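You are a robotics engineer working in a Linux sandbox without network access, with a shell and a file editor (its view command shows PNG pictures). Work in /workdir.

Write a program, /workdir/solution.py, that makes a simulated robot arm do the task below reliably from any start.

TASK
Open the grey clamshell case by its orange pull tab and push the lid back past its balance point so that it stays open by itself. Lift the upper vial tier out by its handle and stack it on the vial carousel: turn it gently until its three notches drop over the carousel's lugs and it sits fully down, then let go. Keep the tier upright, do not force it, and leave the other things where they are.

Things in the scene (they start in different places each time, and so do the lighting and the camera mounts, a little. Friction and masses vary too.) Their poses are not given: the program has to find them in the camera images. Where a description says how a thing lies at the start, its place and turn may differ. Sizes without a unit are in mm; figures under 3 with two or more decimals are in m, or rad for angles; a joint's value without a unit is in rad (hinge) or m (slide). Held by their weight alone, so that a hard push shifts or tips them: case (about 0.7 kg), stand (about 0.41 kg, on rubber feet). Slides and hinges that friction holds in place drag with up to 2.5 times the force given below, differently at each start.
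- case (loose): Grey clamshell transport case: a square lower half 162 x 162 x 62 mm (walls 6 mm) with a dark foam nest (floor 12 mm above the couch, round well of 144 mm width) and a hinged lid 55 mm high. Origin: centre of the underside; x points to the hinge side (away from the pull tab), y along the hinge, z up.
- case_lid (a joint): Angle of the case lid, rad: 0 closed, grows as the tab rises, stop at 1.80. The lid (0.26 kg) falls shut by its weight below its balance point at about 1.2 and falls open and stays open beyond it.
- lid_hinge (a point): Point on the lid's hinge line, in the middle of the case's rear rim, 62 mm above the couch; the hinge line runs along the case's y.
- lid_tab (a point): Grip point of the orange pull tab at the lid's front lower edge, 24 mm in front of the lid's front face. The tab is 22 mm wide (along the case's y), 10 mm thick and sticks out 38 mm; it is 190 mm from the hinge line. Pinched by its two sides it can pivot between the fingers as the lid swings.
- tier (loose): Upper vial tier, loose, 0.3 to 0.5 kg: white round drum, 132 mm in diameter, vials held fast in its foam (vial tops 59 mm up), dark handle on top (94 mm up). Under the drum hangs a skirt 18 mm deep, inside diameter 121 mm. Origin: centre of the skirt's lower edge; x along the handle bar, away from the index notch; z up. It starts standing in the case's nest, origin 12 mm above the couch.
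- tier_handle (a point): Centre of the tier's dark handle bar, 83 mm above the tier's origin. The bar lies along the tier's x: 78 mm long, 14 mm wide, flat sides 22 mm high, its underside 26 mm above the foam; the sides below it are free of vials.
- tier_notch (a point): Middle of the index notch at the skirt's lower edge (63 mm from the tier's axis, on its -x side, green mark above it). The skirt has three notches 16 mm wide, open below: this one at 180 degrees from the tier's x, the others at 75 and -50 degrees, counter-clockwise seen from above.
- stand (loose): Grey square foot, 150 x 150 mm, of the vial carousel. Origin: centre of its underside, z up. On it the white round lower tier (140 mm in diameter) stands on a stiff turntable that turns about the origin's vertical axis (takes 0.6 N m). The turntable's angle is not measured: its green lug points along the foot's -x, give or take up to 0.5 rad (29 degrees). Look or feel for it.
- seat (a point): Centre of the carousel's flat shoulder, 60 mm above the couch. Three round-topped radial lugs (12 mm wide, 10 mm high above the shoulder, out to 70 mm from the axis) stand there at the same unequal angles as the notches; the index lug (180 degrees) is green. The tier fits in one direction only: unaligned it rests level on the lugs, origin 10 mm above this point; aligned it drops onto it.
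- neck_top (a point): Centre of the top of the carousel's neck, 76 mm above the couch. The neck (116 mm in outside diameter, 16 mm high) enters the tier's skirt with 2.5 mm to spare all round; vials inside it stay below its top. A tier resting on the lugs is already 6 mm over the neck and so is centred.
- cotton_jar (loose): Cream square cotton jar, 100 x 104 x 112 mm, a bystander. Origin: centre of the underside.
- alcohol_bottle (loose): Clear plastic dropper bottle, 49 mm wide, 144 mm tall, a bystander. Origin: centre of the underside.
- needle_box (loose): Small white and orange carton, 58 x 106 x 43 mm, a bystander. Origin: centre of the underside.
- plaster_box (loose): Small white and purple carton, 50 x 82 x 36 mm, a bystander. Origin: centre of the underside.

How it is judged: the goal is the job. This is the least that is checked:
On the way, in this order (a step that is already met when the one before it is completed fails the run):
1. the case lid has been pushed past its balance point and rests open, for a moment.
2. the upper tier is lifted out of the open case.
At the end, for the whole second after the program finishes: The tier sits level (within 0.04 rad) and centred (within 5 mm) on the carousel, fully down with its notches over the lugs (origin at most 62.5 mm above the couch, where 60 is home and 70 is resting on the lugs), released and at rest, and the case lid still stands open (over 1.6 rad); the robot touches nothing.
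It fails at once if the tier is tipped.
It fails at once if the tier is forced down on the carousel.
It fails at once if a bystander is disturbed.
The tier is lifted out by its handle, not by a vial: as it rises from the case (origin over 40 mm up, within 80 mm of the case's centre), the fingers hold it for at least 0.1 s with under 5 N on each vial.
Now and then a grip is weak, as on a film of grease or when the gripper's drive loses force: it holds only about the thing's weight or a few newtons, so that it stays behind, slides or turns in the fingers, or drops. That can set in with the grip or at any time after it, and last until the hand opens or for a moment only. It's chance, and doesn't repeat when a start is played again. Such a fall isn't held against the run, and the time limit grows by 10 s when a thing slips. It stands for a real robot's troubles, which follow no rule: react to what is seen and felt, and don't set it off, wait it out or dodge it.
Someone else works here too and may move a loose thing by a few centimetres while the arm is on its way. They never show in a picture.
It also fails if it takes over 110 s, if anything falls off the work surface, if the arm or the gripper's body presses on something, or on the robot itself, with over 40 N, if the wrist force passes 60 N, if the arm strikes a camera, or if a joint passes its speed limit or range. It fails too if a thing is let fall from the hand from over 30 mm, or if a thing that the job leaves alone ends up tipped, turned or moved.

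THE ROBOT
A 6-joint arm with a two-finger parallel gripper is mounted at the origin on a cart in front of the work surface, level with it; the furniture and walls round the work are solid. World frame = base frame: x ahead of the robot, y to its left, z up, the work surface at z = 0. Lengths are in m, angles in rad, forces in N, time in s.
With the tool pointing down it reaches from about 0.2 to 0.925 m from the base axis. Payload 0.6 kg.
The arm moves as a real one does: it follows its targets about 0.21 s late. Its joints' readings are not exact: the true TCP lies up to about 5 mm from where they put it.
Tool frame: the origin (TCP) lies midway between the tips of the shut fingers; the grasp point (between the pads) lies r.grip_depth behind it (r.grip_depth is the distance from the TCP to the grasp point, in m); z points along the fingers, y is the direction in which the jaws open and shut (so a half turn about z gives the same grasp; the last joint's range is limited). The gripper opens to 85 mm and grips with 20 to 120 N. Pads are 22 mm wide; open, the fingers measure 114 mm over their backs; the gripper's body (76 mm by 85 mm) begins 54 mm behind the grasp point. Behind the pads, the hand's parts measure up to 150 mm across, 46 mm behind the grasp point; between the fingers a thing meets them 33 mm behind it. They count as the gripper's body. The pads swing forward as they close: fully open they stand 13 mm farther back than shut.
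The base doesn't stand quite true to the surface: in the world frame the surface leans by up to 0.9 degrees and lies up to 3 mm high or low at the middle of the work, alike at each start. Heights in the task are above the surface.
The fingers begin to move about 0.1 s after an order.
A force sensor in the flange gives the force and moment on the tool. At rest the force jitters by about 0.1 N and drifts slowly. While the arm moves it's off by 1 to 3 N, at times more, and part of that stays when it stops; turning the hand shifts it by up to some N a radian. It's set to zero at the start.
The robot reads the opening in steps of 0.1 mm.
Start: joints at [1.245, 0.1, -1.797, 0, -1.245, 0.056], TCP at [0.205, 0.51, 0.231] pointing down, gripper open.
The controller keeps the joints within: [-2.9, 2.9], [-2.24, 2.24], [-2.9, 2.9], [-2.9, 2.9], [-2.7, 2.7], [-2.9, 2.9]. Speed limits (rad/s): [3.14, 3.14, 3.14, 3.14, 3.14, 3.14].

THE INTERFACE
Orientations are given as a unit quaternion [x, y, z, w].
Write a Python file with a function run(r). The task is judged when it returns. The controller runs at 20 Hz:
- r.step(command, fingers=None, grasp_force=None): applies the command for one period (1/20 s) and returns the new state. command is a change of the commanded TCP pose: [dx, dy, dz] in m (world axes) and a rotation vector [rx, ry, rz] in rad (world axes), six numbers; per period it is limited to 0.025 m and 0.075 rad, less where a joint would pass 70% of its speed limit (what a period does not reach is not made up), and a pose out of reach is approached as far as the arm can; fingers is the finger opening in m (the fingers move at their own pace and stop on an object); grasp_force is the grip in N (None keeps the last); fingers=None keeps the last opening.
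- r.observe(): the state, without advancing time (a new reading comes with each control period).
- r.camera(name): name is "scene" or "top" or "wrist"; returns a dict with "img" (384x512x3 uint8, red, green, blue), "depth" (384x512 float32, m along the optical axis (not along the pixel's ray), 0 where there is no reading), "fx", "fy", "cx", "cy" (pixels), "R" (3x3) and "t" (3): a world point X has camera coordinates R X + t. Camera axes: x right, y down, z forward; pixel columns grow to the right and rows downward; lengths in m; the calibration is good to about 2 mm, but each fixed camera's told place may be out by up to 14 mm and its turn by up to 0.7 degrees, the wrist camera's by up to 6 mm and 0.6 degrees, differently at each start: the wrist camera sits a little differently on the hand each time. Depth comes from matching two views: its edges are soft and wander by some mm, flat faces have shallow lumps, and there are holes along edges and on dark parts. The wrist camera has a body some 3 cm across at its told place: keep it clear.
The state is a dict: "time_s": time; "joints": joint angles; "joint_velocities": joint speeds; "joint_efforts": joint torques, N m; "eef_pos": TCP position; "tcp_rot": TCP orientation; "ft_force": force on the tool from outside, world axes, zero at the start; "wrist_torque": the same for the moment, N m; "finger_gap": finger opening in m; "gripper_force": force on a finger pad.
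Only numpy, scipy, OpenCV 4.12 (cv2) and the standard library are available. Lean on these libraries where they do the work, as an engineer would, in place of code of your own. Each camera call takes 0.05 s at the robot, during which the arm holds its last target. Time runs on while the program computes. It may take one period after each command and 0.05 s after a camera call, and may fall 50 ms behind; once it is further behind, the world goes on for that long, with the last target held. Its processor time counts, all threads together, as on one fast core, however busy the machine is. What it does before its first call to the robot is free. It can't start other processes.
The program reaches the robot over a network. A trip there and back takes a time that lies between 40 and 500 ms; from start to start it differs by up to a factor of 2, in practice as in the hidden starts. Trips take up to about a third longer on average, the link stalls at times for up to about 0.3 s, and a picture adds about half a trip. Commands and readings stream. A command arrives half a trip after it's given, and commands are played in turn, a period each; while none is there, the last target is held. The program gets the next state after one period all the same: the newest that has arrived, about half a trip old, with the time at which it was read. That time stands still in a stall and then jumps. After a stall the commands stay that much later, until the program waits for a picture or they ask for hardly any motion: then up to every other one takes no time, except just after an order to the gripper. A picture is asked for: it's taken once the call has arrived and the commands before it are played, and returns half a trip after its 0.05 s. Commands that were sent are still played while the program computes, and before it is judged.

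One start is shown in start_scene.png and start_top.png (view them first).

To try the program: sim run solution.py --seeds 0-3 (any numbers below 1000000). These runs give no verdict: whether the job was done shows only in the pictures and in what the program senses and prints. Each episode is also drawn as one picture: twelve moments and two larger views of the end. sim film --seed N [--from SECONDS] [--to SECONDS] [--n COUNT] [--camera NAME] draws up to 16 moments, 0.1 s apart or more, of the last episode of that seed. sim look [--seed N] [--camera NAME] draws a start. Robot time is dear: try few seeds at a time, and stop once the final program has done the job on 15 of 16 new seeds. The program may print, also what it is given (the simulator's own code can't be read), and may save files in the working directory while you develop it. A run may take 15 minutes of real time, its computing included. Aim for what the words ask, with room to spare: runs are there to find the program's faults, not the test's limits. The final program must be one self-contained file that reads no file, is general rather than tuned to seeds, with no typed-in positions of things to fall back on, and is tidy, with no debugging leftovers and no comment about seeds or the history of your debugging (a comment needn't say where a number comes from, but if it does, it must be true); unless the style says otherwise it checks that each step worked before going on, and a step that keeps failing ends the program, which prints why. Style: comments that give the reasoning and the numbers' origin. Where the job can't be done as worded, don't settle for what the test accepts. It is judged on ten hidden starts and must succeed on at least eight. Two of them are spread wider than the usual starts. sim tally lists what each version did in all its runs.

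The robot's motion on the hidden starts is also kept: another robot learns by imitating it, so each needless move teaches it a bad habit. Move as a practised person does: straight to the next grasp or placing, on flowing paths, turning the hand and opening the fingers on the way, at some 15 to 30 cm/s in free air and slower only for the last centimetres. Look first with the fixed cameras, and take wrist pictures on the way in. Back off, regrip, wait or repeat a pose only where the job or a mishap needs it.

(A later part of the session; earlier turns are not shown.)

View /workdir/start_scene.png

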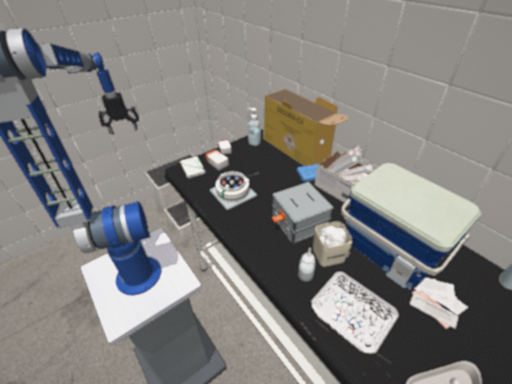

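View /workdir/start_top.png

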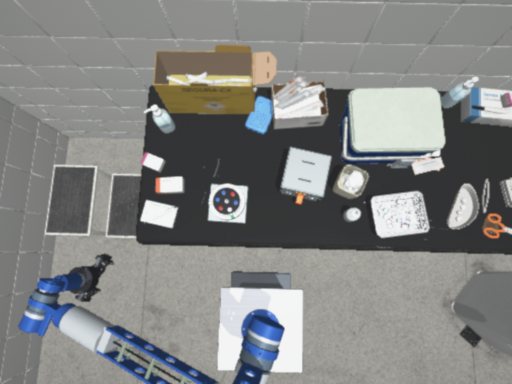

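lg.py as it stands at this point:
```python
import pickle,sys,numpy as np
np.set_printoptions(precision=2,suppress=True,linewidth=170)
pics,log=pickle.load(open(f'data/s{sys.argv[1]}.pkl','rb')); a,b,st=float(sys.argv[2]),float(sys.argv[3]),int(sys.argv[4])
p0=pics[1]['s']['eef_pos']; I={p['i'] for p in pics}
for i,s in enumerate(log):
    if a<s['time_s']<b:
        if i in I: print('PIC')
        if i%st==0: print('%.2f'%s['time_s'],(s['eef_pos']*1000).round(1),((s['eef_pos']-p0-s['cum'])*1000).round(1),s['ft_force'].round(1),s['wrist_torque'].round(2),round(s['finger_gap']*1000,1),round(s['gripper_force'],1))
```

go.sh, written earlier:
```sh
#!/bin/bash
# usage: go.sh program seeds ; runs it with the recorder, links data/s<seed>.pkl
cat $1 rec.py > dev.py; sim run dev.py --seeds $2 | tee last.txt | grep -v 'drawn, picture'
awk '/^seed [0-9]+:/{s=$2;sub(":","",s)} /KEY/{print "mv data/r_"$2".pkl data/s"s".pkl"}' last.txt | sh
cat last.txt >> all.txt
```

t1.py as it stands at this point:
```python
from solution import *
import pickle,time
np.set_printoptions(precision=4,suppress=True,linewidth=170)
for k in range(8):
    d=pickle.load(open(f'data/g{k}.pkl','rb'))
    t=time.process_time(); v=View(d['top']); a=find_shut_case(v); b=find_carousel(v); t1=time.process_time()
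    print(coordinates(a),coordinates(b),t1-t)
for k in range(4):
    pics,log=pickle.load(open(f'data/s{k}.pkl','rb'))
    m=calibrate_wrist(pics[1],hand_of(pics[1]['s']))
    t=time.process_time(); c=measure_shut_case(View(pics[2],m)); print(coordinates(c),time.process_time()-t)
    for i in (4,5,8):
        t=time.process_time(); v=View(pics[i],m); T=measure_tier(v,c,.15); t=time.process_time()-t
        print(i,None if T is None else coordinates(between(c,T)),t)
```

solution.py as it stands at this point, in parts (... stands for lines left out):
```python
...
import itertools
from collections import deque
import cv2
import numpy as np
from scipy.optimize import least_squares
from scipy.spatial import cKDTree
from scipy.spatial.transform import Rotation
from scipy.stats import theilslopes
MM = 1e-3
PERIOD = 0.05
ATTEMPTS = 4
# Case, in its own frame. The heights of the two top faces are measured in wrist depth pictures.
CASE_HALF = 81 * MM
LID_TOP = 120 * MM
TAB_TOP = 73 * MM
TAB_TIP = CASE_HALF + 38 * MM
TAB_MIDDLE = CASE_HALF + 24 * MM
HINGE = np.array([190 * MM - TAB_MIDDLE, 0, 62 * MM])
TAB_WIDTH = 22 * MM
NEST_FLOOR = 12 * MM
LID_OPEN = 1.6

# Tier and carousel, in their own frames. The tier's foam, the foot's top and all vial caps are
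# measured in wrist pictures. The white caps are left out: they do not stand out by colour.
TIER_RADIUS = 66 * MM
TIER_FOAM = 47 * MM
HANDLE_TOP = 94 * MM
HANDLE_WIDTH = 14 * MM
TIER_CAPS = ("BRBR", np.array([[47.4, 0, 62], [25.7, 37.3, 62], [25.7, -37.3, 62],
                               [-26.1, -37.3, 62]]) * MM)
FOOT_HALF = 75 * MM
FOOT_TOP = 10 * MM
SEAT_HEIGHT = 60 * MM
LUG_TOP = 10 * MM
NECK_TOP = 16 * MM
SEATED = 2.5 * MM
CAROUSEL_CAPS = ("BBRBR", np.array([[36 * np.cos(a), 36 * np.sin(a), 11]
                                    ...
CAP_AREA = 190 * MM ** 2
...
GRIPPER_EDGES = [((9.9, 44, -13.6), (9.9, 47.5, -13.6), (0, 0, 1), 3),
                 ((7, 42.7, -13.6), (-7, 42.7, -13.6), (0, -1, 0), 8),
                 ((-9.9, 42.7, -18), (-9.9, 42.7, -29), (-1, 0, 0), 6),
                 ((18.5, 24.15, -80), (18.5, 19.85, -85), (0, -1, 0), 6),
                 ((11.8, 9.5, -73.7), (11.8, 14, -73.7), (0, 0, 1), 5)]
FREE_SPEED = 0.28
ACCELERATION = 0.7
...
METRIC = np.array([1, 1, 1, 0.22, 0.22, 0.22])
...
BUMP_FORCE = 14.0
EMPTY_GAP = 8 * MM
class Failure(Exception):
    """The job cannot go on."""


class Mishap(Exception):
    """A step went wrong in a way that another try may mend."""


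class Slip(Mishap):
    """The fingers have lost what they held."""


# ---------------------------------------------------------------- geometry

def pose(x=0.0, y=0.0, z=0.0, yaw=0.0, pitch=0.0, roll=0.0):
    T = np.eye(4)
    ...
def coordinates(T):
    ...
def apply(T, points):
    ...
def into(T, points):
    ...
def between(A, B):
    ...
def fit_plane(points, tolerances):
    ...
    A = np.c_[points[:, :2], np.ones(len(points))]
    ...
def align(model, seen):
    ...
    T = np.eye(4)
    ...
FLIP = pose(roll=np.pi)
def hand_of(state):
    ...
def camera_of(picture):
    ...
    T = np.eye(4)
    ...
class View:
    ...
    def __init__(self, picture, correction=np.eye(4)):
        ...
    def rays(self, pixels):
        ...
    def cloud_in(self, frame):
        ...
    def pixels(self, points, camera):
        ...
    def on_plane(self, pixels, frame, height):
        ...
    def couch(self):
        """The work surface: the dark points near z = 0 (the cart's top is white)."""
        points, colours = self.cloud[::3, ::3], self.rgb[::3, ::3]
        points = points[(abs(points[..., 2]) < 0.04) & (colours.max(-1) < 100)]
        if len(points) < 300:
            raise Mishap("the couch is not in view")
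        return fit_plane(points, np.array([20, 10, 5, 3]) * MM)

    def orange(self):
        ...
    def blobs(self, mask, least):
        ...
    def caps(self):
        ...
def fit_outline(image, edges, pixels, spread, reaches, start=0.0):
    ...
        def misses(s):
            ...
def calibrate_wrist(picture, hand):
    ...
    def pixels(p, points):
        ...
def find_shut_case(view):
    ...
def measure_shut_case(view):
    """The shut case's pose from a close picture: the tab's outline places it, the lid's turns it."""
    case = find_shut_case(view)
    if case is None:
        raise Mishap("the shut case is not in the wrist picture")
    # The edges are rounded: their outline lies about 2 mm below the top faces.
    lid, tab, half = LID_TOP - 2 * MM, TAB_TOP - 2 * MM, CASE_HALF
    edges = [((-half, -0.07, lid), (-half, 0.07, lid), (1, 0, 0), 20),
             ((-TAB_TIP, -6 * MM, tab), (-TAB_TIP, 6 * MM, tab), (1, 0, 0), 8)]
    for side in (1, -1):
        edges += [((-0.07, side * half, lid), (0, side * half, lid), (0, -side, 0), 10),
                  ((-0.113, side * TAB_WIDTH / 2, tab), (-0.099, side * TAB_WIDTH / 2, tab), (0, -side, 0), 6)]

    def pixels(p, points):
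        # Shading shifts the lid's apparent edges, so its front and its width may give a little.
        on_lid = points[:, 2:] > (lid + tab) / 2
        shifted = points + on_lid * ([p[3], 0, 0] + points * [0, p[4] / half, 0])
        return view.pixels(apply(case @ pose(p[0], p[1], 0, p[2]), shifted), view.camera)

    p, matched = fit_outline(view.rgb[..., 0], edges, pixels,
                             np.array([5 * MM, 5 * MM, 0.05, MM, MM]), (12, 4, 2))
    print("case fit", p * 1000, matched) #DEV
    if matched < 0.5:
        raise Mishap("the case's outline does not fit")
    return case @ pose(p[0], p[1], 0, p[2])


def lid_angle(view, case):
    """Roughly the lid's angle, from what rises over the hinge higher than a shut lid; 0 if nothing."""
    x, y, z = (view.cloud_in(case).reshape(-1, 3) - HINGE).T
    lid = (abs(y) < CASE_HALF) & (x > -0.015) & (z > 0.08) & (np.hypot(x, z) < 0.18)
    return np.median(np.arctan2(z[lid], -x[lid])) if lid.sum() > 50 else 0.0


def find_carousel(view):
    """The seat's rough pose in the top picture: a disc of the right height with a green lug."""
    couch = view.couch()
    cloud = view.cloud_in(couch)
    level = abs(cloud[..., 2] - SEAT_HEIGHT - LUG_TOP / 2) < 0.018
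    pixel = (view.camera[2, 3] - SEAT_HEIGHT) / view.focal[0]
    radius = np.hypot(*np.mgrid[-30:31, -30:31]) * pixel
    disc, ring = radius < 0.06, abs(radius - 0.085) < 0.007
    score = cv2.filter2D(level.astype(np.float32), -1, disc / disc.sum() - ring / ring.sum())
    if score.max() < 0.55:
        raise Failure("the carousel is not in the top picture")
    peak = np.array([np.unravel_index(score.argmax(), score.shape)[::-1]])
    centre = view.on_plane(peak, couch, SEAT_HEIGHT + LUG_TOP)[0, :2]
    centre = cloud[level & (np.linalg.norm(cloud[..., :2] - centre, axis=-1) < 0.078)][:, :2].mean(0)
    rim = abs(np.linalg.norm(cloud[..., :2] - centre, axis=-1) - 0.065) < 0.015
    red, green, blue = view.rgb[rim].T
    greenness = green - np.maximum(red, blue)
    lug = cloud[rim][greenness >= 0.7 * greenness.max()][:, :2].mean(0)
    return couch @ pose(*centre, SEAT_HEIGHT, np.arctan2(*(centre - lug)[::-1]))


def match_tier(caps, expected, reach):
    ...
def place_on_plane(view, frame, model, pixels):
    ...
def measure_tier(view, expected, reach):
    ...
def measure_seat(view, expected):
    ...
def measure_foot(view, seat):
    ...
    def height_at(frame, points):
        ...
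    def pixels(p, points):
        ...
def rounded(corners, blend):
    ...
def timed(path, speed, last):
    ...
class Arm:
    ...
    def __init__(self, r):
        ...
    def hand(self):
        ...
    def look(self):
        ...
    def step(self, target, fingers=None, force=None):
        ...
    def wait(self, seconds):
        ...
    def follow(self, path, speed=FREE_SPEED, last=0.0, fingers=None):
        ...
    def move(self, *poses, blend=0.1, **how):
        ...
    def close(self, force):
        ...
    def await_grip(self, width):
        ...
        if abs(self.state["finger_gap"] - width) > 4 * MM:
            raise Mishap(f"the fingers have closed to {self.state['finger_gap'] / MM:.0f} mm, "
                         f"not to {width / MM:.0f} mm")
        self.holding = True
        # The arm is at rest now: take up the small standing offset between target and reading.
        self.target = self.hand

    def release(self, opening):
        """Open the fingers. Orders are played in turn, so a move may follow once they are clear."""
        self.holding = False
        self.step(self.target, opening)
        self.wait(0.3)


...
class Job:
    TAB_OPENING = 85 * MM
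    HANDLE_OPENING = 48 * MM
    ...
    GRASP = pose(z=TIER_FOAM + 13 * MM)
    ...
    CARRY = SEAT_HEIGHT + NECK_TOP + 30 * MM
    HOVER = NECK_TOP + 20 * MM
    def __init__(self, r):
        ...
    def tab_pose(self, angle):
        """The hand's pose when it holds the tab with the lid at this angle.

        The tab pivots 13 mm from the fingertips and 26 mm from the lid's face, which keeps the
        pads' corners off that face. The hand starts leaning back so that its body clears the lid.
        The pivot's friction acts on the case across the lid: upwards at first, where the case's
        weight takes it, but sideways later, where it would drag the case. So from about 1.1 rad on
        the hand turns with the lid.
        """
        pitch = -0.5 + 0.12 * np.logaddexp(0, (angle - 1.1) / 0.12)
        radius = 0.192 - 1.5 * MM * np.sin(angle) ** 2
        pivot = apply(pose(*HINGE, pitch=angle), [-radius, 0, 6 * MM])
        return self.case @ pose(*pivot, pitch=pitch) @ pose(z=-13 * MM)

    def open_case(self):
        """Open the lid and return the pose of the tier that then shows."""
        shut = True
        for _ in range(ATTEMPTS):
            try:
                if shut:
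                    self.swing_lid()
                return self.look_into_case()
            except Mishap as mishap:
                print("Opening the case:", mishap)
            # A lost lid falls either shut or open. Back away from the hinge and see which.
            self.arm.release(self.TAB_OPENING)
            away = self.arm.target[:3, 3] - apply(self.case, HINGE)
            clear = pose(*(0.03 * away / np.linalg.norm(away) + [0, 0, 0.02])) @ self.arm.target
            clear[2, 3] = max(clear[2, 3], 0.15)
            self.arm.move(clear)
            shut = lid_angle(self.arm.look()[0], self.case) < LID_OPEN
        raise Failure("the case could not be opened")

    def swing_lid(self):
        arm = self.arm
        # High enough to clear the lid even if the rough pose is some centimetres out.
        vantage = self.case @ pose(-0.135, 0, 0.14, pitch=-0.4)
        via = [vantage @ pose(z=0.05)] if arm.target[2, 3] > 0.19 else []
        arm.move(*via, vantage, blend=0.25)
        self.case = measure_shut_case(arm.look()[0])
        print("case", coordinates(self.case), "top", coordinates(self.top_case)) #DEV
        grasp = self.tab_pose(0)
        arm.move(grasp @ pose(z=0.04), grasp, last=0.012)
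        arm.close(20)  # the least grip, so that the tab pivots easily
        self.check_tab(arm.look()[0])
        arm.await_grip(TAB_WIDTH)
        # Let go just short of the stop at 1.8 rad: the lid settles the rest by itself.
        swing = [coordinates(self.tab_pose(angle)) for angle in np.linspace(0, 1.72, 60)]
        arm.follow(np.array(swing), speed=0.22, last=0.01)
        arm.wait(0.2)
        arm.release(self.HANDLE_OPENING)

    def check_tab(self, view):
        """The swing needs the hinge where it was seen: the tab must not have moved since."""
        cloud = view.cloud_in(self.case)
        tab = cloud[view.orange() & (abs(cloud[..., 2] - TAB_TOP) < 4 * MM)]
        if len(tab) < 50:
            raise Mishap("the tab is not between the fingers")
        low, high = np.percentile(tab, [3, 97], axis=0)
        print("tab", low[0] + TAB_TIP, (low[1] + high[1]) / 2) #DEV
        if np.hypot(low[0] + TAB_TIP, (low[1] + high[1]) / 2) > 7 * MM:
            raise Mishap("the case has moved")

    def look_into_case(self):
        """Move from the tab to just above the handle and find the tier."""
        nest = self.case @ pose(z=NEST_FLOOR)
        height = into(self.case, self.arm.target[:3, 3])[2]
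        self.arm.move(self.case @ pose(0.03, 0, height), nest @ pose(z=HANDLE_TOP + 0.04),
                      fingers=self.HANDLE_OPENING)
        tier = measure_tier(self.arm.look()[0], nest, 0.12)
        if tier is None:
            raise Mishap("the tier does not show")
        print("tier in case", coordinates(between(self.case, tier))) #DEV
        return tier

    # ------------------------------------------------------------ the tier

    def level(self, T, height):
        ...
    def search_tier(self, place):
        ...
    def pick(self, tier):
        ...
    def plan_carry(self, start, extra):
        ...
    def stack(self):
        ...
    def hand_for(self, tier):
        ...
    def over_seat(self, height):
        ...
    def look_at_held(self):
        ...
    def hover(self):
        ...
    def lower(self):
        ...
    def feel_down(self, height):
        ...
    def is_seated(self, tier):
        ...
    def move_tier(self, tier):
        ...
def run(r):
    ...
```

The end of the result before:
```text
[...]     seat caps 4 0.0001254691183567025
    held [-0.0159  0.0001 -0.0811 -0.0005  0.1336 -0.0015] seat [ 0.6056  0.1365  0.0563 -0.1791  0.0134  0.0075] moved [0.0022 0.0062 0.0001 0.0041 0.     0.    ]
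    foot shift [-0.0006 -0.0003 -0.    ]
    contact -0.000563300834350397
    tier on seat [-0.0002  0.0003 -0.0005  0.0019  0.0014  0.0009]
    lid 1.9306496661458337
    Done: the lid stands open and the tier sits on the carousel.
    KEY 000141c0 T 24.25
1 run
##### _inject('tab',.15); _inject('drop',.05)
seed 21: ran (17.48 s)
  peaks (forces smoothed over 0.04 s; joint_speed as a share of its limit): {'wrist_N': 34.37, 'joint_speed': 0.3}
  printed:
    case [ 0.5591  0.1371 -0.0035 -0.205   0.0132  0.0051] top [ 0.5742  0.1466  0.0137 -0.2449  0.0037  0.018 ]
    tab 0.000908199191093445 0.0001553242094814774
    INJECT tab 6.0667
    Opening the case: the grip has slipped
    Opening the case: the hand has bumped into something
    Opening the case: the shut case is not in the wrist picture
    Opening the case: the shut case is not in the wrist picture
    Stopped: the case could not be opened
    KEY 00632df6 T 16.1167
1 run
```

```bash
cd /workdir; python3 lg.py 21 5.8 13 2; python3 - <<'E'
from solution import *
import pickle
pics,_=pickle.load(open('data/s21.pkl','rb'))
m=calibrate_wrist(pics[1],hand_of(pics[1]['s'])); case=measure_shut_case(View(pics[2],m))
print([lid_angle(View(p,m),case) for p in pics[4:]])
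cv2.imwrite('a.png',np.hstack([x['img'][...,::-1] for x in pics[4:8]]))
E
sim film --seed 21 --from 6.2 --to 10.7 --n 16 --camera scene; cp pics/$(ls -t pics | head -1) b.png
```

View /workdir/a.png

View /workdir/b.png

```text
5.83 [506.2 146.6 167.3] [-60.2  12.7 -49.1] [ 1.7 -3.  -3. ] [0.19 0.9  0.07] 21.4 24.0
5.92 [520.9 143.4 183.3] [-62.1  13.  -40.2] [-1.  -3.5 -2.1] [0.19 1.03 0.05] 21.4 24.3
6.02 [535.4 140.3 196. ] [-62.9  13.1 -32.3] [-1.9 -2.8 -1. ] [0.22 1.03 0.05] 21.4 24.6
6.12 [552.2 136.6 207.8] [-60.7  12.5 -23.7] [-2.2 -1.6 -0.3] [0.21 1.03 0.05] 21.4 24.8
6.22 [569.  132.9 217.1] [-58.1  11.7 -16.3] [-2.1 -1.9 -0.4] [0.19 0.95 0.03] 21.4 24.9
6.33 [586.5 129.  224.4] [-54.5  10.7  -9.7] [-2.2 -2.7 -0.8] [0.16 0.87 0.05] 21.4 25.0
6.42 [603.2 126.1 230. ] [-51.3  10.6  -3.7] [ 0.  -0.4  0.2] [0.05 0.15 0.05] 29.9 0.0
6.53 [618.  123.2 233.4] [-46.6   9.8   0.7] [ 0.7 -2.1  0.9] [0.05 0.13 0.05] 30.0 0.0
6.62 [632.3 120.4 234.9] [-38.2   8.2   3. ] [ 0.2 -0.9  0. ] [0.05 0.08 0.05] 30.0 0.0
6.71 [643.8 118.1 235.2] [-29.8   6.6   3.9] [-0.1 -1.9  0.9] [0.02 0.02 0.05] 30.0 0.0
6.83 [658.  115.2 234.2] [-18.2   4.2   3.4] [ 0.2 -1.5 -0.5] [ 0.03 -0.06  0.06] 25.2 0.0
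6.91 [665.2 113.5 233. ] [-11.8   2.7   2.3] [ 0.4 -1.4 -1. ] [ 0.02 -0.08  0.07] 13.0 0.0
7.02 [671.  112.2 231.9] [-6.   1.4  1.2] [ 0.2 -1.  -0. ] [ 0.04 -0.1   0.05] 0.1 0.0
7.12 [674.6 111.5 231.5] [-2.5  0.7  0.8] [-0.1 -1.5 -0.3] [ 0.02 -0.09  0.04] 0.0 0.0
7.22 [676.3 111.3 231.3] [-0.7  0.5  0.7] [-0.2 -1.4 -0.1] [ 0.02 -0.11  0.03] 0.0 0.0
7.32 [676.7 111.4 231.4] [-0.3  0.6  0.7] [ 0.1 -1.7 -0.6] [ 0.02 -0.1   0.05] 10.8 0.0
7.39 [676.8 111.5 231.6] [-0.6  0.8 -2.3] [-0.1 -1.9 -0.2] [ 0.02 -0.1   0.06] 22.0 0.0
7.52 [676.9 111.7 231.8] [ -1.6   1.2 -12. ] [-0.4 -1.9 -0.1] [ 0.02 -0.1   0.04] 40.7 0.0
7.62 [677.  111.6 231.8] [ -3.4   1.6 -27.9] [-0.4 -1.9 -0.2] [ 0.04 -0.1   0.07] 55.6 0.0
7.72 [677.1 111.5 232.5] [ -4.8   1.9 -40.2] [-0.2 -1.9 -0.4] [ 0.02 -0.1   0.06] 71.2 0.0
7.83 [677.5 111.3 236.1] [ -5.2   1.9 -43.1] [-0.4 -1.7 -0.8] [ 0.   -0.09  0.05] 84.0 0.0
PIC
8.24 [683.1 110.4 278.2] [ 1.3  0.8 -1.9] [ 0.3 -1.6 -0.3] [-0.   -0.11  0.05] 85.0 0.0
8.34 [682.9 110.3 279.6] [ 7.1 -0.6 -0.5] [-0.2 -1.7 -0.7] [ 0.01 -0.11  0.06] 85.0 0.0
8.44 [682.8 110.1 280.1] [19.2 -3.3  0.2] [-0.3 -1.8 -0.5] [ 0.02 -0.13  0.05] 85.0 0.0
8.54 [682.3 109.9 280.6] [37.  -7.3  3.5] [ 0.  -1.8 -0.3] [ 0.01 -0.12  0.06] 72.8 0.0
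8.64 [678.5 110.2 280.5] [ 56.  -11.8  12.3] [ 0.8 -2.2 -1.2] [-0.01 -0.11  0.03] 58.5 0.0
8.73 [670.1 111.9 280.1] [ 68.  -14.4  28.3] [ 0.2 -1.8 -1. ] [ 0.   -0.12  0.06] 48.2 0.0
8.84 [654.4 115.3 278.3] [ 67.7 -14.3  48.2] [ 0.4 -2.2 -0.2] [ 0.02 -0.08  0.02] 48.0 0.0
8.93 [636.9 119.3 273.3] [ 60.8 -12.6  67.9] [ 0.6 -2.4  1.1] [ 0.02 -0.05  0.02] 48.0 0.0
9.04 [615.1 124.2 260.8] [45.7 -9.2 80.1] [ 0.  -2.3  0.8] [0.06 0.02 0.02] 48.0 0.0
9.14 [597.8 128.1 242.7] [32.6 -6.4 81.2] [-0.4 -0.   0.9] [0.03 0.02 0.03] 48.0 0.0
9.24 [584.6 130.9 220.9] [22.3 -4.2 72.1] [-0.3 -0.4 -0.3] [0.05 0.05 0.04] 48.0 0.0
9.34 [575.  133.2 203.4] [14.1 -2.2 60.9] [-13.9  -2.1  27.6] [-0.03  2.17 -0.06] 48.1 13.3
9.44 [571.7 135.3 182.7] [ 9.4  0.2 33.9] [-1.5 -0.2  4.1] [0.21 0.42 0.07] 48.0 2.5
9.54 [564.9 135.2 162. ] [-0.2  0.7  0.5] [ 0.9 -1.1 -0.3] [0.04 0.03 0.04] 48.0 0.0
9.63 [561.7 135.2 151. ] [ -7.7   1.7 -29.6] [-1.5 -1.1 -0.8] [0.14 0.36 0.05] 48.0 1.0
9.74 [561.3 135.3 149.1] [-14.8   3.4 -56.3] [-1.7 -1.5 -0.6] [-0.07  0.33  0.04] 48.0 0.6
9.84 [563.5 135.5 156. ] [-23.2   5.9 -74.1] [-0.4 -1.7 -1.4] [0.05 0.16 0.03] 48.0 0.3
9.94 [567.5 135.  171.3] [-26.2   6.9 -70.2] [ 0.3 -2.4 -2.2] [ 0.02 -0.    0.03] 48.0 0.0
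10.04 [573.6 133.8 192.5] [-20.1   5.7 -48.9] [ 0.4 -1.4 -1.6] [0.03 0.01 0.04] 48.0 0.0
10.14 [582.5 131.8 216.5] [-11.2   3.7 -25. ] [ 0.1 -2.9  0.7] [-0.   -0.03  0.06] 48.0 0.0
10.23 [591.  130.3 234. ] [-2.7  2.2 -7.5] [ 0.8 -2.   1.5] [ 0.01 -0.07  0.04] 48.0 0.0
10.34 [593.9 129.3 240.8] [ 0.2  1.2 -0.7] [ 0.3 -1.7 -0.1] [ 0.   -0.04  0.06] 48.0 0.0
10.43 [593.5 128.8 241.2] [-0.2  0.7 -0.3] [ 0.  -1.6 -0.3] [ 0.01 -0.03  0.04] 48.0 0.0
10.54 [593.4 128.7 241.3] [-0.4  0.6 -0.2] [ 0.1 -2.1 -0.2] [ 0.02 -0.03  0.05] 48.0 0.0
10.64 [593.5 128.7 241.6] [-0.2  0.6  0.1] [ 0.  -1.7 -0.3] [ 0.03 -0.01  0.05] 59.9 0.0
10.74 [593.7 128.7 241.8] [ 0.5  0.5 -2.9] [ 0.2 -1.8  0. ] [ 0.01 -0.03  0.04] 74.0 0.0
10.83 [593.8 128.8 242. ] [  2.1   0.3 -12.4] [ 0.1 -1.9 -0. ] [ 0.03 -0.03  0.05] 84.6 0.0
10.94 [593.8 128.7 242.1] [  4.6  -0.2 -28.1] [ 0.  -2.  -0.3] [ 0.02 -0.03  0.04] 85.0 0.0
11.04 [593.3 128.6 243.3] [  6.2  -0.7 -39.8] [-0.2 -1.7 -0.5] [ 0.05 -0.03  0.04] 85.0 0.0
11.14 [592.2 128.4 249.5] [  6.1  -1.2 -40.1] [ 0.1 -1.9 -1.2] [ 0.02 -0.04  0.05] 85.0 0.0
PIC
11.49 [587.4 130.  288.1] [ 2.2  0.3 -1.9] [-0.5 -1.8  0.1] [ 0.04 -0.    0.04] 85.0 0.0
11.60 [586.6 130.1 290.1] [ 6.3 -0.6  3.1] [-0.1 -1.2  0.2] [ 0.02 -0.02  0.03] 85.0 0.0
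11.71 [586.2 130.2 290.3] [15.9 -2.7  9.4] [ 0.  -1.8 -0.5] [ 0.02 -0.03  0.05] 85.0 0.0
11.81 [585.7 130.6 290.6] [30.5 -5.4 18.9] [ 1.  -2.   0.2] [ 0.01 -0.04  0.05] 85.0 0.0
11.90 [583.2 131.1 288.8] [47.5 -9.  29.5] [ 0.6 -2.  -0.2] [ 0.02 -0.02  0.06] 85.0 0.0
11.99 [576.6 132.4 284.7] [ 61.2 -12.1  38.9] [ 0.6 -1.5  0.8] [ 0.04 -0.01  0.04] 85.0 0.0
12.10 [564.6 134.9 277.5] [ 69.2 -13.7  45.8] [ 1.1 -2.1  1.7] [ 0.04 -0.01  0.04] 85.0 0.0
12.21 [547.5 138.7 266.9] [ 71.6 -14.1  50.2] [ 0.7 -2.   0.8] [0.05 0.03 0.03] 85.0 0.0
12.31 [528.4 142.7 254.9] [ 71.1 -14.   54.2] [ 1.2 -2.7  0.8] [0.06 0.08 0.06] 85.0 0.0
12.41 [508.6 146.8 241.7] [ 68.3 -13.5  58.9] [ 2.  -2.5  0.8] [0.05 0.12 0.04] 85.0 0.0
12.49 [492.2 150.2 229.9] [ 63.4 -12.6  64.9] [-0.2 -2.2  0.7] [0.08 0.16 0.04] 85.0 0.0
12.59 [473.1 154.2 214.7] [47.9 -9.5 64.9] [ 1.  -1.7  0.9] [0.07 0.2  0.01] 85.0 0.0
12.70 [453.8 158.1 196.7] [26.5 -5.2 56.2] [ 0.1 -0.8 -0. ] [0.06 0.24 0.03] 85.0 0.0
12.81 [438.2 161.1 177.6] [ 9.7 -1.9 40.2] [ 0.2 -0.8  0.4] [0.09 0.32 0.02] 85.0 0.0
mount [ 0.00533888  0.87143754  3.40254755  1.31488517 -3.97009812 -0.27885471] 1.0
case fit [-0.15915701 -1.76934578 -2.89778191 -0.02343038 -1.0648694 ] 1.0
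[np.float64(1.6434283231862372), 0.0, 0.0, 0.0, 0.0, 0.0]
picture: /workdir/pics/part_1_21.png
```

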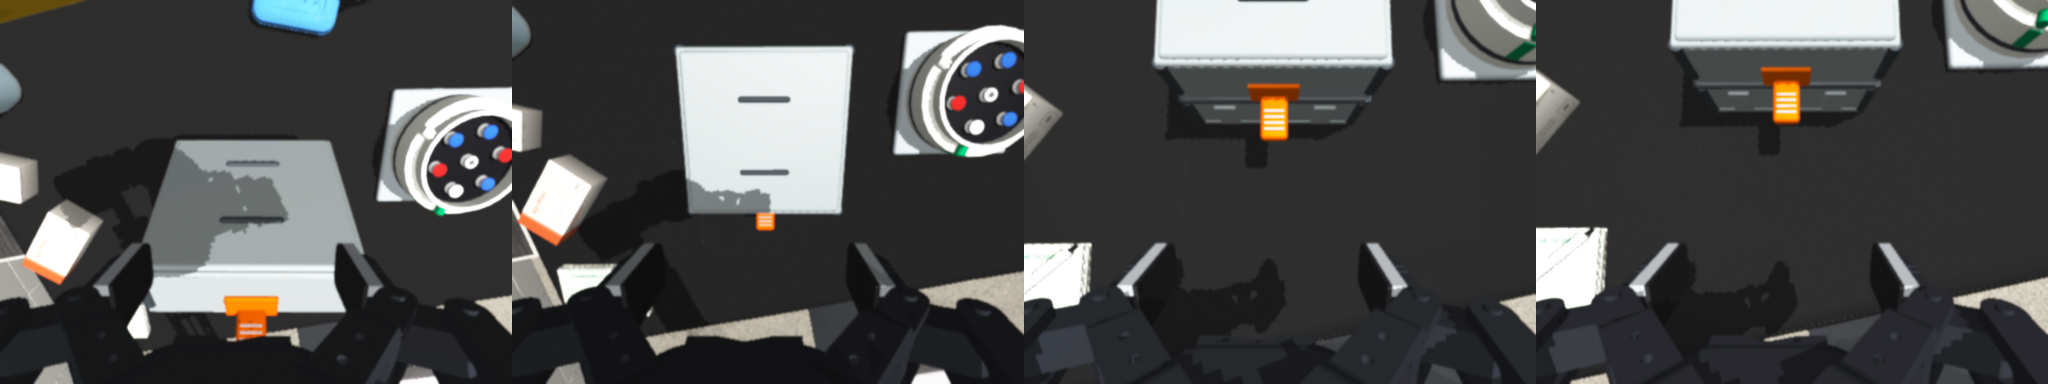

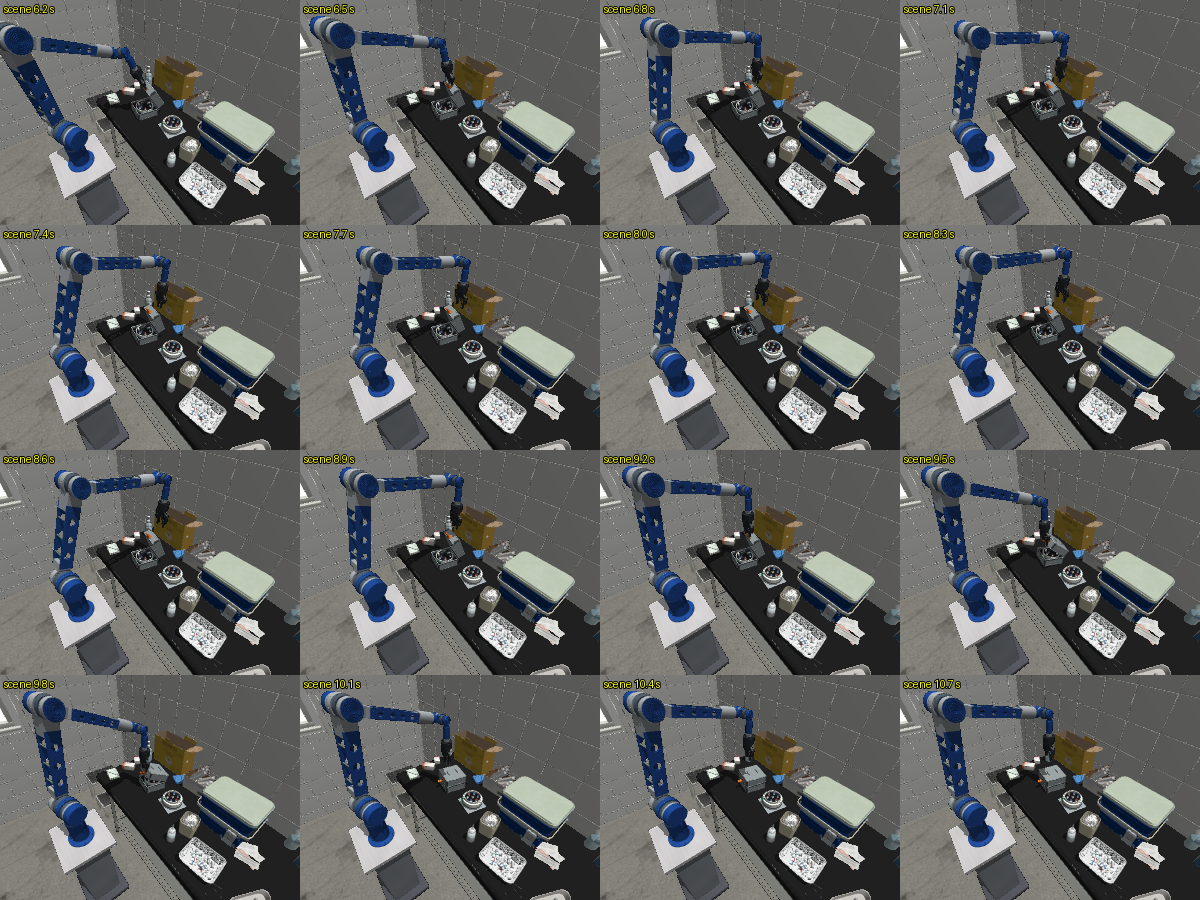

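```bash
cd /workdir; python3 - <<'E'
s=open('solution.py').read()
def rep(a,b):
    global s
    assert a in s,a
    s=s.replace(a,b)
a=s.index("def lid_angle(view, case)"); b=s.index("def find_carousel")
s=s[:a]+'''def lid_angle(view, case):
    """The lid's angle from where its tab is seen round the hinge; 0 if it is not seen."""
    x, y, z = (view.cloud_in(case)[view.orange()] - HINGE).T
    tab = (abs(y) < 0.035) & (abs(np.hypot(x, z) - 0.2) < 0.025) & (z > 0)
    if tab.sum() < 5:
        return 0.0
    return np.median(np.arctan2(z[tab], -x[tab])) - TAB_RISE / 0.19


'''+s[b:]
rep("TAB_WIDTH = 22 * MM\n","TAB_WIDTH = 22 * MM\nTAB_RISE = TAB_TOP - 5 * MM - HINGE[2]  # the shut tab's middle above the hinge\n")
rep("[-radius, 0, 6 * MM]","[-radius, 0, TAB_RISE]")
rep('''class Slip(Mishap):''','''class Unseen(Mishap):
    """A thing is not in the picture where it should be."""


class Slip(Mishap):''')
for t in ("the couch is not in view","the shut case is not in the wrist picture","the case's outline does not fit","the tier does not show"):
    rep('Mishap("%s")'%t,'Unseen("%s")'%t)
a=s.index("    def open_case(self):"); b=s.index("    def check_tab")
s=s[:a]+'''    def open_case(self):
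        """Open the lid and return the pose of the tier that then shows."""
        angle = 0.0
        for _ in range(ATTEMPTS):
            try:
                if angle < LID_OPEN:
                    self.swing_lid(angle)
                return self.look_into_case()
            except Mishap as mishap:
                print("Opening the case:", mishap)
                self.arm.release(self.TAB_OPENING)
                # A lid lost well short of its balance point at 1.2 rad has simply fallen shut.
                x, _, z = into(self.case, self.arm.target[:3, 3]) - HINGE
                shut = np.arctan2(z, -x) < 0.9 and not isinstance(mishap, Unseen)
                angle = 0.0 if shut else self.find_lid()
        raise Failure("the case could not be opened")

    def find_lid(self):
        """Look from above the tab's circle: the lid may be shut, open, or stuck near its balance."""
        self.arm.move(self.level(self.arm.target, 0.3), self.case @ pose(0.03, 0, 0.3), blend=0.04)
        view = self.arm.look()[0]
        angle = lid_angle(view, self.case)
        print("lid found", angle) #DEV
        if angle > 0.5:
            return angle
        shut = find_shut_case(view)
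        if shut is not None:
            self.case = shut
        return 0.0

    def swing_lid(self, angle):
        """Pinch the tab of the lid, which stands at this angle, and lead it open."""
        arm = self.arm
        if angle == 0:
            # High enough to clear the lid even if the rough pose is some centimetres out.
            vantage = self.case @ pose(-0.135, 0, 0.14, pitch=-0.4)
            via = [vantage @ pose(z=0.05)] if arm.target[2, 3] > 0.19 else []
            arm.move(*via, vantage, blend=0.25)
            self.case = measure_shut_case(arm.look()[0])
            print("case", coordinates(self.case), "top", coordinates(self.top_case)) #DEV
        grasp = self.tab_pose(angle)
        arm.move(grasp @ pose(z=0.04), grasp, last=0.012)
        arm.close(20)  # the least grip, so that the tab pivots easily
        if angle == 0:
            self.check_tab(arm.look()[0])
        arm.await_grip(TAB_WIDTH)
        # Let go just short of the stop at 1.8 rad: the lid settles the rest by itself.
        swing = [coordinates(self.tab_pose(a)) for a in np.linspace(angle, 1.72, 60)]
        arm.follow(np.array(swing), speed=0.22, last=0.01)
        arm.wait(0.2)
        # The picture takes about as long as the fingers need to open.
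        arm.release(self.HANDLE_OPENING, pause=0)
        angle = lid_angle(arm.look()[0], self.case)
        print("lid at release", angle) #DEV
        if angle < LID_OPEN:
            raise Mishap("the lid has stayed behind")

'''+s[b:]
rep('''    def release(self, opening):''','''    def release(self, opening, pause=0.3):''')
rep('''        self.step(self.target, opening)
        self.wait(0.3)''','''        self.step(self.target, opening)
        self.wait(pause)''')
open('solution.py','w').write(s)
E
python3 - <<'E' | grep -v -e mount -e "case fit"
from solution import *
import pickle
for k in (21,18,20):
    pics,_=pickle.load(open(f'data/s{k}.pkl','rb'))
    m=calibrate_wrist(pics[1],hand_of(pics[1]['s'])); case=measure_shut_case(View(pics[2],m))
    if k==21: print([lid_angle(View(p,m),case) for p in pics[4:]])
    else:
        tc=find_shut_case(View(pics[0])); v=View(pics[-1]); x,y,z=(v.cloud_in(tc)[v.orange()]-HINGE).T; t=(abs(y)<.035)&(z>.08)&(abs(x)<.1)
        print(lid_angle(v,tc),np.sort(np.hypot(x,z)[t]).round(3))
E
t(){ (cat solution.py inj.py; echo "$1") > f.py; echo "##### $1"; ./go.sh f.py $2 | grep -v -e mount -e "case fit" -e "^    foot \[" ; }
t "_inject('tab',.15)" 21; t "_inject('drop',.05)" 22
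```

```text
[np.float64(1.244738419998723), 0.0, 0.0, 0.0, 0.0, 0.0]
1.8040659301811661 [0.131 0.139 0.147 0.148 0.151 0.151 0.151 0.154 0.154 0.159 0.161 0.161
 0.162 0.164 0.164 0.166 0.166 0.166 0.167 0.167 0.167 0.168 0.168 0.169
 0.169 0.169 0.17  0.17  0.17  0.17  0.17  0.17  0.17  0.17  0.171 0.171
 0.173 0.173 0.176 0.176 0.176 0.177 0.177 0.177 0.177 0.179 0.179 0.179
 0.18  0.181 0.182 0.182 0.182 0.183 0.183 0.184 0.185 0.185 0.185 0.186
 0.186 0.188 0.188 0.189 0.189 0.191 0.191 0.192 0.192 0.193 0.194 0.194
 0.194 0.195 0.195 0.195 0.199 0.2   0.201]
1.781354898399942 [0.124 0.126 0.146 0.147 0.149 0.151 0.151 0.153 0.154 0.155 0.157 0.158
 0.159 0.161 0.161 0.162 0.163 0.163 0.164 0.165 0.165 0.166 0.166 0.166
 0.166 0.167 0.167 0.168 0.168 0.169 0.169 0.169 0.17  0.171 0.171 0.172
 0.172 0.172 0.173 0.173 0.175 0.175 0.175 0.176 0.176 0.177 0.178 0.178
 0.179 0.179 0.179 0.18  0.181 0.181 0.181 0.181 0.182 0.184 0.184 0.185
 0.187 0.187 0.188 0.188 0.188 0.189 0.19  0.19  0.19  0.191 0.193 0.194
 0.194 0.195 0.195 0.195 0.196 0.196 0.197 0.197 0.199 0.201]
##### _inject('tab',.15)
seed 21: ran (24.94 s, 0.05 s of it while the program computed)
  peaks (forces smoothed over 0.04 s; joint_speed as a share of its limit): {'wrist_N': 7.42, 'joint_speed': 0.31}
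  printed:
    case [ 0.5591  0.1371 -0.0035 -0.2051  0.0133  0.0051] top [ 0.5742  0.1466  0.0137 -0.2449  0.0037  0.018 ]
    tab 0.0009143760949373164 0.0001937892753630828
    INJECT tab 6.1167
    Opening the case: the grip has slipped
    lid found 1.2399220819774304
    lid at release 1.7158406625901883
    tier in case [ 0.0016 -0.0003  0.012   0.342  -0.0017  0.0009]
    tier on seat [-0.155   0.2119 -0.048   0.5939 -0.0017  0.0009]
    seat caps 4 -0.001002297326922419
    held [-0.0002 -0.     -0.0601 -0.0003 -0.0002 -0.0014] seat [ 0.6119 -0.1285  0.0528 -0.4856  0.0142  0.0012] moved [ 0.0073 -0.0031 -0.001  -0.0286  0.      0.    ]
    foot shift [ 0.0001 -0.      0.    ]
    contact -0.0006316888243600577
    tier on seat [-0.0003 -0.0003 -0.0007 -0.0014  0.0007  0.0019]
    lid 1.779481807782155
    Done: the lid stands open and the tier sits on the carousel.
    KEY 00632df6 T 23.5583
1 run
##### _inject('drop',.05)
seed 22: ran (16.76 s)
  peaks (forces smoothed over 0.04 s; joint_speed as a share of its limit): {'wrist_N': 5.12, 'joint_speed': 0.31}
  printed:
    case [ 0.5594 -0.0153 -0.0078  0.0455  0.0114  0.0096] top [ 0.563  -0.0189  0.0034  0.      0.0049  0.0131]
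    tab 0.0012998002171516337 0.0002156395465135576
    lid at release 1.703994811735436
    tier in case [-0.0006  0.0008  0.0128 -0.159   0.0019 -0.0007]
    tier on seat [ 0.0085 -0.2459 -0.0472  0.092   0.0019 -0.0007]
    INJECT drop 11.9083
    seat caps 5 0.00023275375366210715
    held [ 0.    0.   -0.06  0.    0.    0.  ] seat [ 0.6102  0.2288  0.054  -0.1421  0.013   0.0073] moved [0.0083 0.0031 0.0002 0.0633 0.     0.    ]
    Moving the tier: the grip has slipped
    Stopped: the tier cannot be found
    KEY 00deb914 T 15.3583
1 run
```

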